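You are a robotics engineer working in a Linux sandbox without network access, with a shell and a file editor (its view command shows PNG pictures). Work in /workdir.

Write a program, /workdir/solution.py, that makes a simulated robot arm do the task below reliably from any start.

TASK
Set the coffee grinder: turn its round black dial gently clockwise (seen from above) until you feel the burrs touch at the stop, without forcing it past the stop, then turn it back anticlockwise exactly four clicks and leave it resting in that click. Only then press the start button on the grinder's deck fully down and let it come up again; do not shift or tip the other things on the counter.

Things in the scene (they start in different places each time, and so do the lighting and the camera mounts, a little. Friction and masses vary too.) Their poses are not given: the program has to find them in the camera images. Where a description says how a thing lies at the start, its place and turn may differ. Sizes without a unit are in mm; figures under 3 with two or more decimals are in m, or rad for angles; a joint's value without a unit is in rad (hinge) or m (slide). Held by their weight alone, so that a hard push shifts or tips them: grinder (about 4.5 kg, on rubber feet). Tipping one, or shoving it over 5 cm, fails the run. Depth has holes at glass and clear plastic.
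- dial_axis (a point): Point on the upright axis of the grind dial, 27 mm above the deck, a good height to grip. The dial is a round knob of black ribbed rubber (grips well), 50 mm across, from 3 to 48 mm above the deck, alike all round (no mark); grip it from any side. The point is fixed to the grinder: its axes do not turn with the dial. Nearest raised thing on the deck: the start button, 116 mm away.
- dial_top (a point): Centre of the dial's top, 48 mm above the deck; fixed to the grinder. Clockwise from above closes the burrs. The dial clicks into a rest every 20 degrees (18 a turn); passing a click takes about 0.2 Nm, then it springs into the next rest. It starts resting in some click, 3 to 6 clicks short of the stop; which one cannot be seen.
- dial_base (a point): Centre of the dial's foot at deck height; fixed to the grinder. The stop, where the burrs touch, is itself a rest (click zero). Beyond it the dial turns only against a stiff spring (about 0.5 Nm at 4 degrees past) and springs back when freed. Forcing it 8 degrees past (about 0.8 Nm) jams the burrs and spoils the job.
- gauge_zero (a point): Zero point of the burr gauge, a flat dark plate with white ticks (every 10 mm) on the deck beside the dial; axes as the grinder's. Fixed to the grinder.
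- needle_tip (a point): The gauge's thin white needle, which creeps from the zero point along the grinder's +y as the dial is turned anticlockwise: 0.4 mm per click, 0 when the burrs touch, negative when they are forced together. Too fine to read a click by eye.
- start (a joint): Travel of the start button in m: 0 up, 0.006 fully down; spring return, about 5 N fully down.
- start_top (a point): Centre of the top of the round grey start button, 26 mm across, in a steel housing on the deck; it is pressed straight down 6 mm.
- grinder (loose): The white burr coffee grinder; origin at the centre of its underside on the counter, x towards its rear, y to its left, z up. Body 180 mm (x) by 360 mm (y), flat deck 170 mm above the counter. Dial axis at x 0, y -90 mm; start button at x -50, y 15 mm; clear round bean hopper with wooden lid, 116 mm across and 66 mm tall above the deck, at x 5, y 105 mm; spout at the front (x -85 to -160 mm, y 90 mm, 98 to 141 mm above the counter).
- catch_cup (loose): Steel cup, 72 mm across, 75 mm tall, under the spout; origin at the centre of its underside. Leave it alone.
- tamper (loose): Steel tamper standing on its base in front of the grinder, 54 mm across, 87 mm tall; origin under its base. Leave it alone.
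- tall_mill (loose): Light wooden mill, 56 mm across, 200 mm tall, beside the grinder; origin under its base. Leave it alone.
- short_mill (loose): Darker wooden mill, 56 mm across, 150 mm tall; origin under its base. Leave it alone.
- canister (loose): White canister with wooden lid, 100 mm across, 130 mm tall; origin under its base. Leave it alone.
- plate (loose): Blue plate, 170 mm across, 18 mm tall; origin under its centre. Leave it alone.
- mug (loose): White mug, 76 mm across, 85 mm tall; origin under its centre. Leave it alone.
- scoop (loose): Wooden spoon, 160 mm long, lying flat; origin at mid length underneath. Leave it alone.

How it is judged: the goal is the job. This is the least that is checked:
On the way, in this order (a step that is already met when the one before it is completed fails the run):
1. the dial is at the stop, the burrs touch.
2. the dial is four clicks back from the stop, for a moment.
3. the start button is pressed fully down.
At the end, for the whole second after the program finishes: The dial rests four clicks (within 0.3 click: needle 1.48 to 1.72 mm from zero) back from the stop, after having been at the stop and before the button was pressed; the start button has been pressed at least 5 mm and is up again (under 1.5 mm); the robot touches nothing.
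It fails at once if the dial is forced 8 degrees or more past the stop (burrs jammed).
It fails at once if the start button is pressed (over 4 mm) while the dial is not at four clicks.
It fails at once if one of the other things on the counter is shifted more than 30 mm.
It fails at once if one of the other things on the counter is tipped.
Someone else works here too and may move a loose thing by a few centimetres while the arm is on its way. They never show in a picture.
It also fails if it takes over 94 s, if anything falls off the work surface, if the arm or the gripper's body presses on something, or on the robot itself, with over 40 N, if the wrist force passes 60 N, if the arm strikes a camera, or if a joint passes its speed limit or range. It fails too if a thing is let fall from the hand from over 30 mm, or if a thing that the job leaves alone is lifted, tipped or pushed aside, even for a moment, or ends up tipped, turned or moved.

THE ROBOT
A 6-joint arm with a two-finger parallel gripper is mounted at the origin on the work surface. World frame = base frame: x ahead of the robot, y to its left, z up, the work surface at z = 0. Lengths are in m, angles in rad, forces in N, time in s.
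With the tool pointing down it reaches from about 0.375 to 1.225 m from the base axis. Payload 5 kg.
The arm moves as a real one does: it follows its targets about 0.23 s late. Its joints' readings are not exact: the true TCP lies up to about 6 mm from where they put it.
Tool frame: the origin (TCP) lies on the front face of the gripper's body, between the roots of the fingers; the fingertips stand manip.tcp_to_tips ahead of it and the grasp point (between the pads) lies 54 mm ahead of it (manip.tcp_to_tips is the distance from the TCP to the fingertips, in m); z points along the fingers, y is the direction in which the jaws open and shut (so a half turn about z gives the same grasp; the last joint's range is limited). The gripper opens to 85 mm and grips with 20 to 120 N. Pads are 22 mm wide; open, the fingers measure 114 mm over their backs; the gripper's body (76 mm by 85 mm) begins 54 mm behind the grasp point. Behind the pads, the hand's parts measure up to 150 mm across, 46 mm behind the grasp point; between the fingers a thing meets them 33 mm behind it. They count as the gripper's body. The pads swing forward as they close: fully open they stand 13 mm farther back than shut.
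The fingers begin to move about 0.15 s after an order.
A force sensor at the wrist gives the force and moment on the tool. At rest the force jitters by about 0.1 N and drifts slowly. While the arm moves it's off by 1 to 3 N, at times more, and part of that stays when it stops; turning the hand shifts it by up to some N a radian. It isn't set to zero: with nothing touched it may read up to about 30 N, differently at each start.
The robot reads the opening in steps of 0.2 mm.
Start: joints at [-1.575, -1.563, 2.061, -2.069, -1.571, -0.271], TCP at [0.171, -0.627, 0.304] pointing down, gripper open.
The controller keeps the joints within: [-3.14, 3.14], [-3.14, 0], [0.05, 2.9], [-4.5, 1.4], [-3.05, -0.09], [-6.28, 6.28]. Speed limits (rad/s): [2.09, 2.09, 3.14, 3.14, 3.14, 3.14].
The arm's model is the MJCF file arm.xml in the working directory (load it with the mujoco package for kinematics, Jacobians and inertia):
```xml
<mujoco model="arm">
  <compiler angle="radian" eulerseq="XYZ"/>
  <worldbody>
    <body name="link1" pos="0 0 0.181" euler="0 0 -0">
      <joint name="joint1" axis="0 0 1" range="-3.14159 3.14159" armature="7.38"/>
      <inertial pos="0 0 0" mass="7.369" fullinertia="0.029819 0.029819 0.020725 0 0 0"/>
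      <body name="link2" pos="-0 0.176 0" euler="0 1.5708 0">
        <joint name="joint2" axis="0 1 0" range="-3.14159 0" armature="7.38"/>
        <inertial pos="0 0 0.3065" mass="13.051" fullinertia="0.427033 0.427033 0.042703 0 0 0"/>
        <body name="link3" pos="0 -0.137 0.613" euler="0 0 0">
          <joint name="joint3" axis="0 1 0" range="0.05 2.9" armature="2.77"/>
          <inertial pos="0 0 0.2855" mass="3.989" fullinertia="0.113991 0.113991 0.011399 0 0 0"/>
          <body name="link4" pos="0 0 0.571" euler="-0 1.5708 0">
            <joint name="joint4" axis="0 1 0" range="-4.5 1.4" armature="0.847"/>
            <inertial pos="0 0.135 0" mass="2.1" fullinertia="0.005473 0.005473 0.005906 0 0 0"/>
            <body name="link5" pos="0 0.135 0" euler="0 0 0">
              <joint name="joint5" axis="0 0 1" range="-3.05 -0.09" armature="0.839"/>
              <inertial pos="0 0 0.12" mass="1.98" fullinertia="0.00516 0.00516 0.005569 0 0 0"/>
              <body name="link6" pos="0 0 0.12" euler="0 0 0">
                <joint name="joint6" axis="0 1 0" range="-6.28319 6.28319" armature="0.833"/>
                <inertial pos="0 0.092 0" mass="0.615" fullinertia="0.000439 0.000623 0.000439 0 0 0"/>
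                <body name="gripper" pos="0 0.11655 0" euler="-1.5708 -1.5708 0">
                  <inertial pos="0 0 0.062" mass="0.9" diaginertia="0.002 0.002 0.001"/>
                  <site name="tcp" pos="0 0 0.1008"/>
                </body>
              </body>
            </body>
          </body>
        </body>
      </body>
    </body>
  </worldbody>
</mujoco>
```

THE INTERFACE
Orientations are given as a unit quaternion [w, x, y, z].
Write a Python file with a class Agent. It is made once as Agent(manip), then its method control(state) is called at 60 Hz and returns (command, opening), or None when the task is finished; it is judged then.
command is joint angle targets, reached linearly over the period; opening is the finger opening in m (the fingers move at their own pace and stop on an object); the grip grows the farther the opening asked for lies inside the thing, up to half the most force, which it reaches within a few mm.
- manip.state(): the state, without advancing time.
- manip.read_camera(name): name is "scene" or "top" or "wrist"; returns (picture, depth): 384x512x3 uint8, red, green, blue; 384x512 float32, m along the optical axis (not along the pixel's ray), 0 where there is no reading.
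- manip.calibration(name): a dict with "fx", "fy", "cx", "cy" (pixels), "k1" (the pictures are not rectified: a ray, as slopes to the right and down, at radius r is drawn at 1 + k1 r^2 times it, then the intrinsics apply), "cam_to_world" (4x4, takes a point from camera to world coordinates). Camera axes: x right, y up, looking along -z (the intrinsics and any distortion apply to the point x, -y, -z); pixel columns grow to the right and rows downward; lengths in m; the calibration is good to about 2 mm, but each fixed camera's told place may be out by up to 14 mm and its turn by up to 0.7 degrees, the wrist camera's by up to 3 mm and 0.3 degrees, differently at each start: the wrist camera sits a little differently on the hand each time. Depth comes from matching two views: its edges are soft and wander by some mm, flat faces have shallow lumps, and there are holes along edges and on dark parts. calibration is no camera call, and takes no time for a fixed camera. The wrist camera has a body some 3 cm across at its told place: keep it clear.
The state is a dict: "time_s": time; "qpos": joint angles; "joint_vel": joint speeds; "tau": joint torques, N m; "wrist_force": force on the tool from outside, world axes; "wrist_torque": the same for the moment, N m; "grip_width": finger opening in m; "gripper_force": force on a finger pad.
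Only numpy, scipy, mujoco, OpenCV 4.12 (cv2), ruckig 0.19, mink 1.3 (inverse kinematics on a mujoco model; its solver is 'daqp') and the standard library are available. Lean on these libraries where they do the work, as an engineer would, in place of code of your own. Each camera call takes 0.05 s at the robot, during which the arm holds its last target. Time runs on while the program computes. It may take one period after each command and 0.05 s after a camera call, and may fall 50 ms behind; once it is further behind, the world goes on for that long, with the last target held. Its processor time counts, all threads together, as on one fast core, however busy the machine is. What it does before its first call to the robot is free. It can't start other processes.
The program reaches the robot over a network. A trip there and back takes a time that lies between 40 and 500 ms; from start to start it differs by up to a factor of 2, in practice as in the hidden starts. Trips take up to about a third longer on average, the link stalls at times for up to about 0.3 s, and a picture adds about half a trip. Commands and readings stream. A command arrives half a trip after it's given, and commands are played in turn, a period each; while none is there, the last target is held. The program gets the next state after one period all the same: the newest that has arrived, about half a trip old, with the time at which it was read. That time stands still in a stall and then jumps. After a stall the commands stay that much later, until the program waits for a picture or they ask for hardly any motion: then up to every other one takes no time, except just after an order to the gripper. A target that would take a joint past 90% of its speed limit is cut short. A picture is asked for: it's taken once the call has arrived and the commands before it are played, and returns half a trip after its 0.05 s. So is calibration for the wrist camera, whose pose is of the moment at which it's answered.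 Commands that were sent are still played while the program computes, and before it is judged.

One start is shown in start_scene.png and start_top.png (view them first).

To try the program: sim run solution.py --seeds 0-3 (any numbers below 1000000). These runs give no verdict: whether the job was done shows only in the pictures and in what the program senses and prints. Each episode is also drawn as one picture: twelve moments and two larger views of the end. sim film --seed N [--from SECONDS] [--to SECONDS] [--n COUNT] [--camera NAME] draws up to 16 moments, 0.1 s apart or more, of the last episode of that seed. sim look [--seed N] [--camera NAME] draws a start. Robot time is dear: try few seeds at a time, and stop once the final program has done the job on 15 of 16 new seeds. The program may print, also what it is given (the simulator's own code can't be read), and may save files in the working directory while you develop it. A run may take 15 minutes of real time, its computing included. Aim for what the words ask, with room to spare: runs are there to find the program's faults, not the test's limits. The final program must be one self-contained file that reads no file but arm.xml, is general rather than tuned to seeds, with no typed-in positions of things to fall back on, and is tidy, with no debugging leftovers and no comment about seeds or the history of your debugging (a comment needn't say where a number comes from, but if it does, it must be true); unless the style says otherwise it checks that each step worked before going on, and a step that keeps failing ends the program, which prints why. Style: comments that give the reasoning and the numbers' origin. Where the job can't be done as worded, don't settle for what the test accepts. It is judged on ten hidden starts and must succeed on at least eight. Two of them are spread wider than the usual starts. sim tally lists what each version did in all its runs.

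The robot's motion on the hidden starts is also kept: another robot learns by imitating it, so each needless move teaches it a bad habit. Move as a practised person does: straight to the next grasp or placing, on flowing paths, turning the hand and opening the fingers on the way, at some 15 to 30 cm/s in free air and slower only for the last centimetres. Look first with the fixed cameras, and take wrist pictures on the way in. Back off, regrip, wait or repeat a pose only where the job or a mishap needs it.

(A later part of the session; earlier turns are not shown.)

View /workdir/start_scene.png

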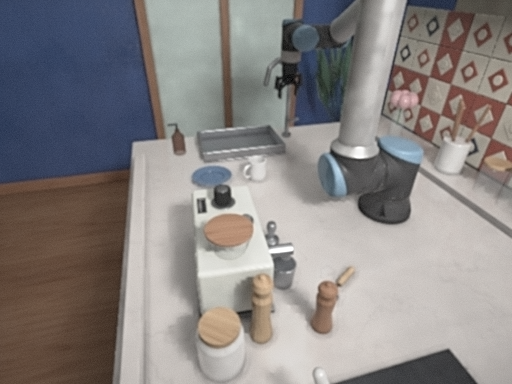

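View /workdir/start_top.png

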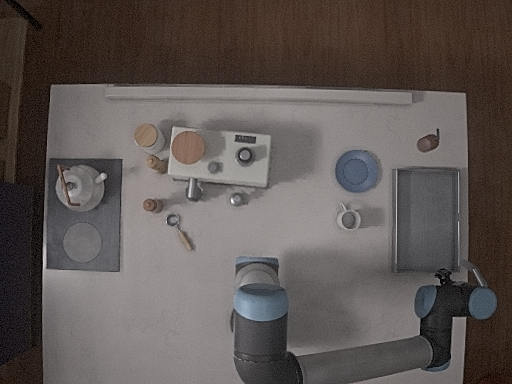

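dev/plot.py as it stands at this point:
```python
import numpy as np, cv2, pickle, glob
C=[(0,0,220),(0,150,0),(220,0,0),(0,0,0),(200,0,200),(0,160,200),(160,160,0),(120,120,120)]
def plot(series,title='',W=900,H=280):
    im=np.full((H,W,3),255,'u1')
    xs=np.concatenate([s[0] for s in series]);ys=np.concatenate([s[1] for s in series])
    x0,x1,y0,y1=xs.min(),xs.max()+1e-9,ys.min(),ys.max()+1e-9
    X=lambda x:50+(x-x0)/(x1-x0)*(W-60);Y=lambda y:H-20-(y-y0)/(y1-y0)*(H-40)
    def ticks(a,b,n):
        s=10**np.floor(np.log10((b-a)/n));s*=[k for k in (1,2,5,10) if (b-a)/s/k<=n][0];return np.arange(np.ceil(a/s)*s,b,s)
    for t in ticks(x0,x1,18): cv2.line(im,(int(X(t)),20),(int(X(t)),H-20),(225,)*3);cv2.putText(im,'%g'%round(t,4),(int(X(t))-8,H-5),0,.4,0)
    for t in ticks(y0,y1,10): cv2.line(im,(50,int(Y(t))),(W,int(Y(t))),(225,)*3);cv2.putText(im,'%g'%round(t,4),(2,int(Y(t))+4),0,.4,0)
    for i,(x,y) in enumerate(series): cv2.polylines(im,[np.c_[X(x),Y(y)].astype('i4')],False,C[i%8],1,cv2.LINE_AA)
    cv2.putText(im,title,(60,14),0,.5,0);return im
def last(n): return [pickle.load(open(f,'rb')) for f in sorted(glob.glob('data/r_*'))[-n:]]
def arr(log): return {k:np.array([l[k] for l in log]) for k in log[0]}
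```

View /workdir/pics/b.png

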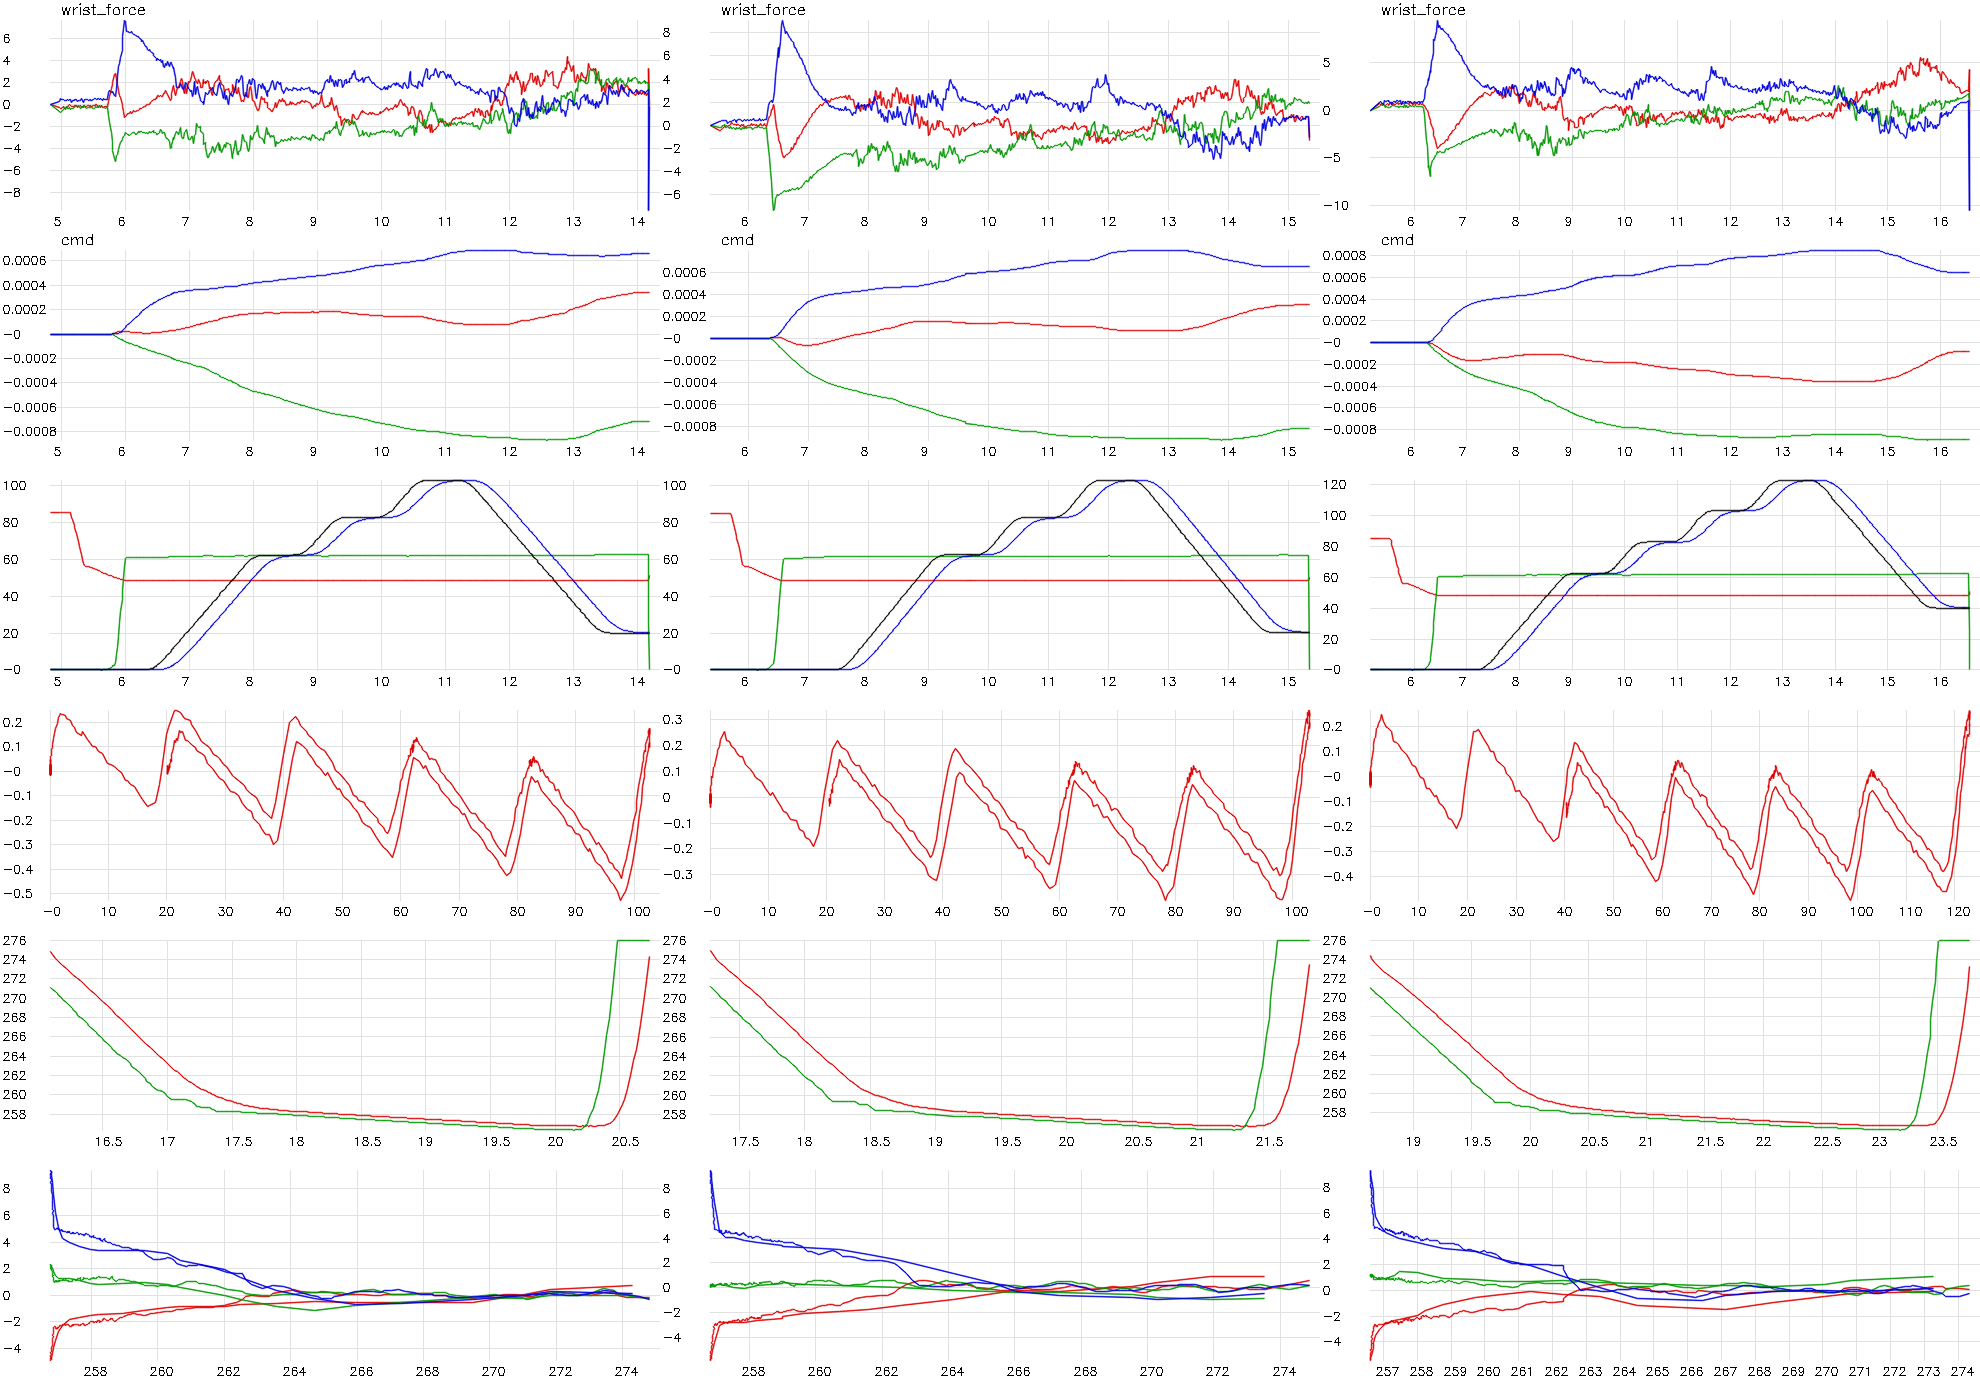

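View /workdir/pics/film_17_1.png

```bash
cd /workdir; sim film --seed 1 --from 14 --to 18 --n 12 --camera wrist
cat > dev/v5.py <<'E'
from plot import *
import sys
o=[]
for log,pics in last(int(sys.argv[1]))[:3]:
    a=arr(log);t,i=np.unique(a['time_s'],return_index=True);p=a['pose'][i]
    v=np.linalg.norm(p[3:,:3]-p[:-3,:3],axis=1)/(t[3:]-t[:-3])
    m=np.isin(a['tag'],['cross_to_button','press','press_start']);q=a['pose'][m];r=np.linalg.norm(q[:,:2]-q[0,:2],axis=1)*1e3
    o.append(np.vstack([plot([(t[3:],v)],'speed',660),plot([(r,(q[:,2]-.0726-.169)*1e3),(r,a['grip_width'][m]*1e3)],'tips over deck, width',660),cv2.resize(np.hstack([x[0][...,::-1] for x in pics[-2:]]),(660,248)),cv2.resize(pics[1][0][...,::-1],(660,495))]))
cv2.imwrite('pics/a.png',np.hstack(o))
E
python dev/v5.py 3
```

View /workdir/pics/a.png

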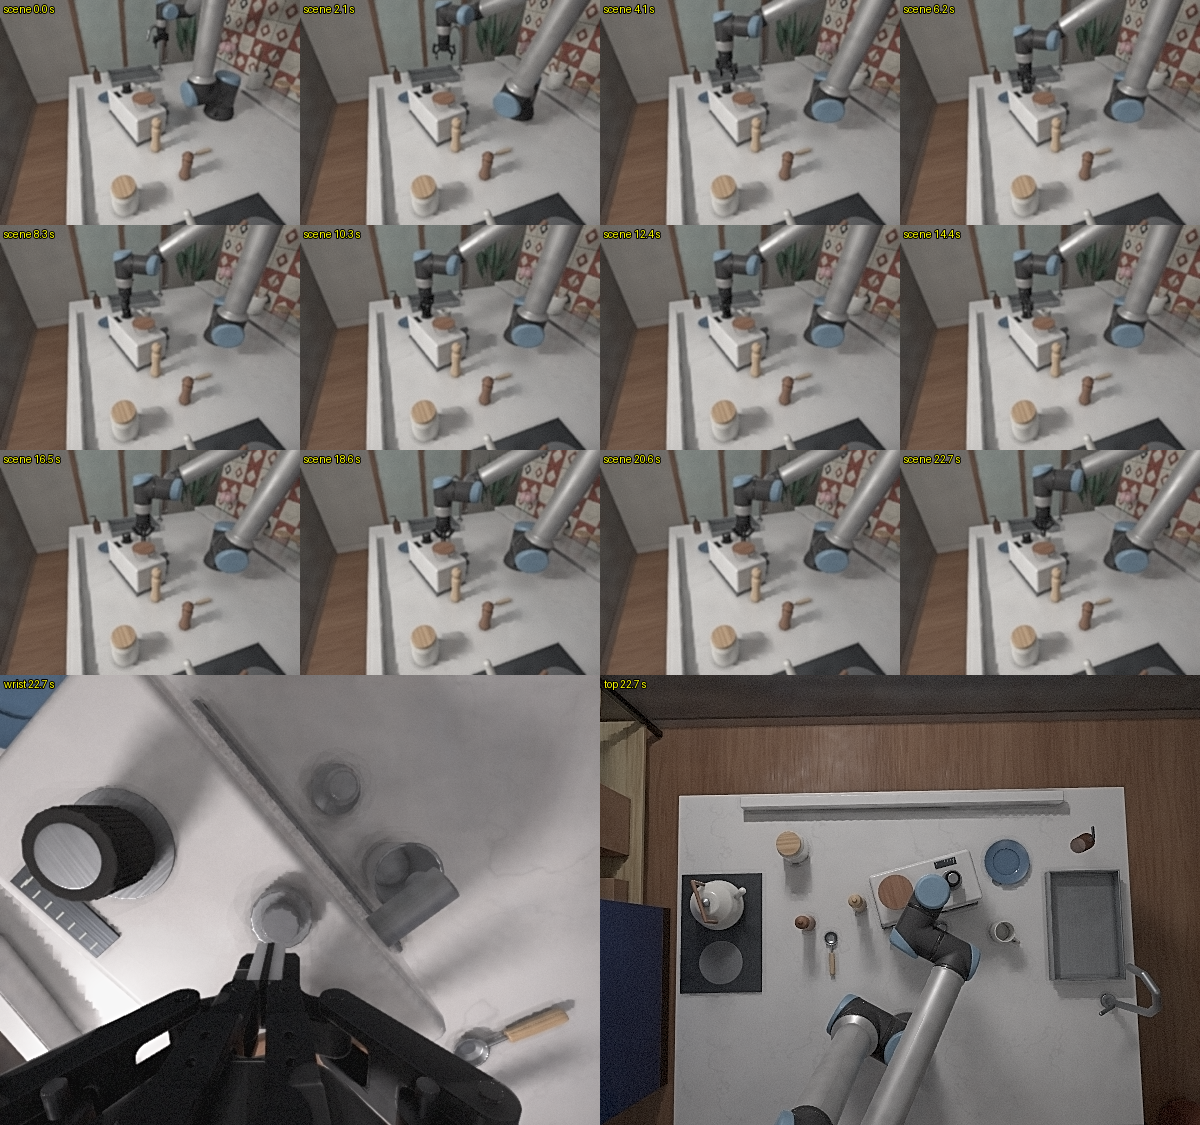

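```text
picture: /workdir/pics/part_0_1.png
```

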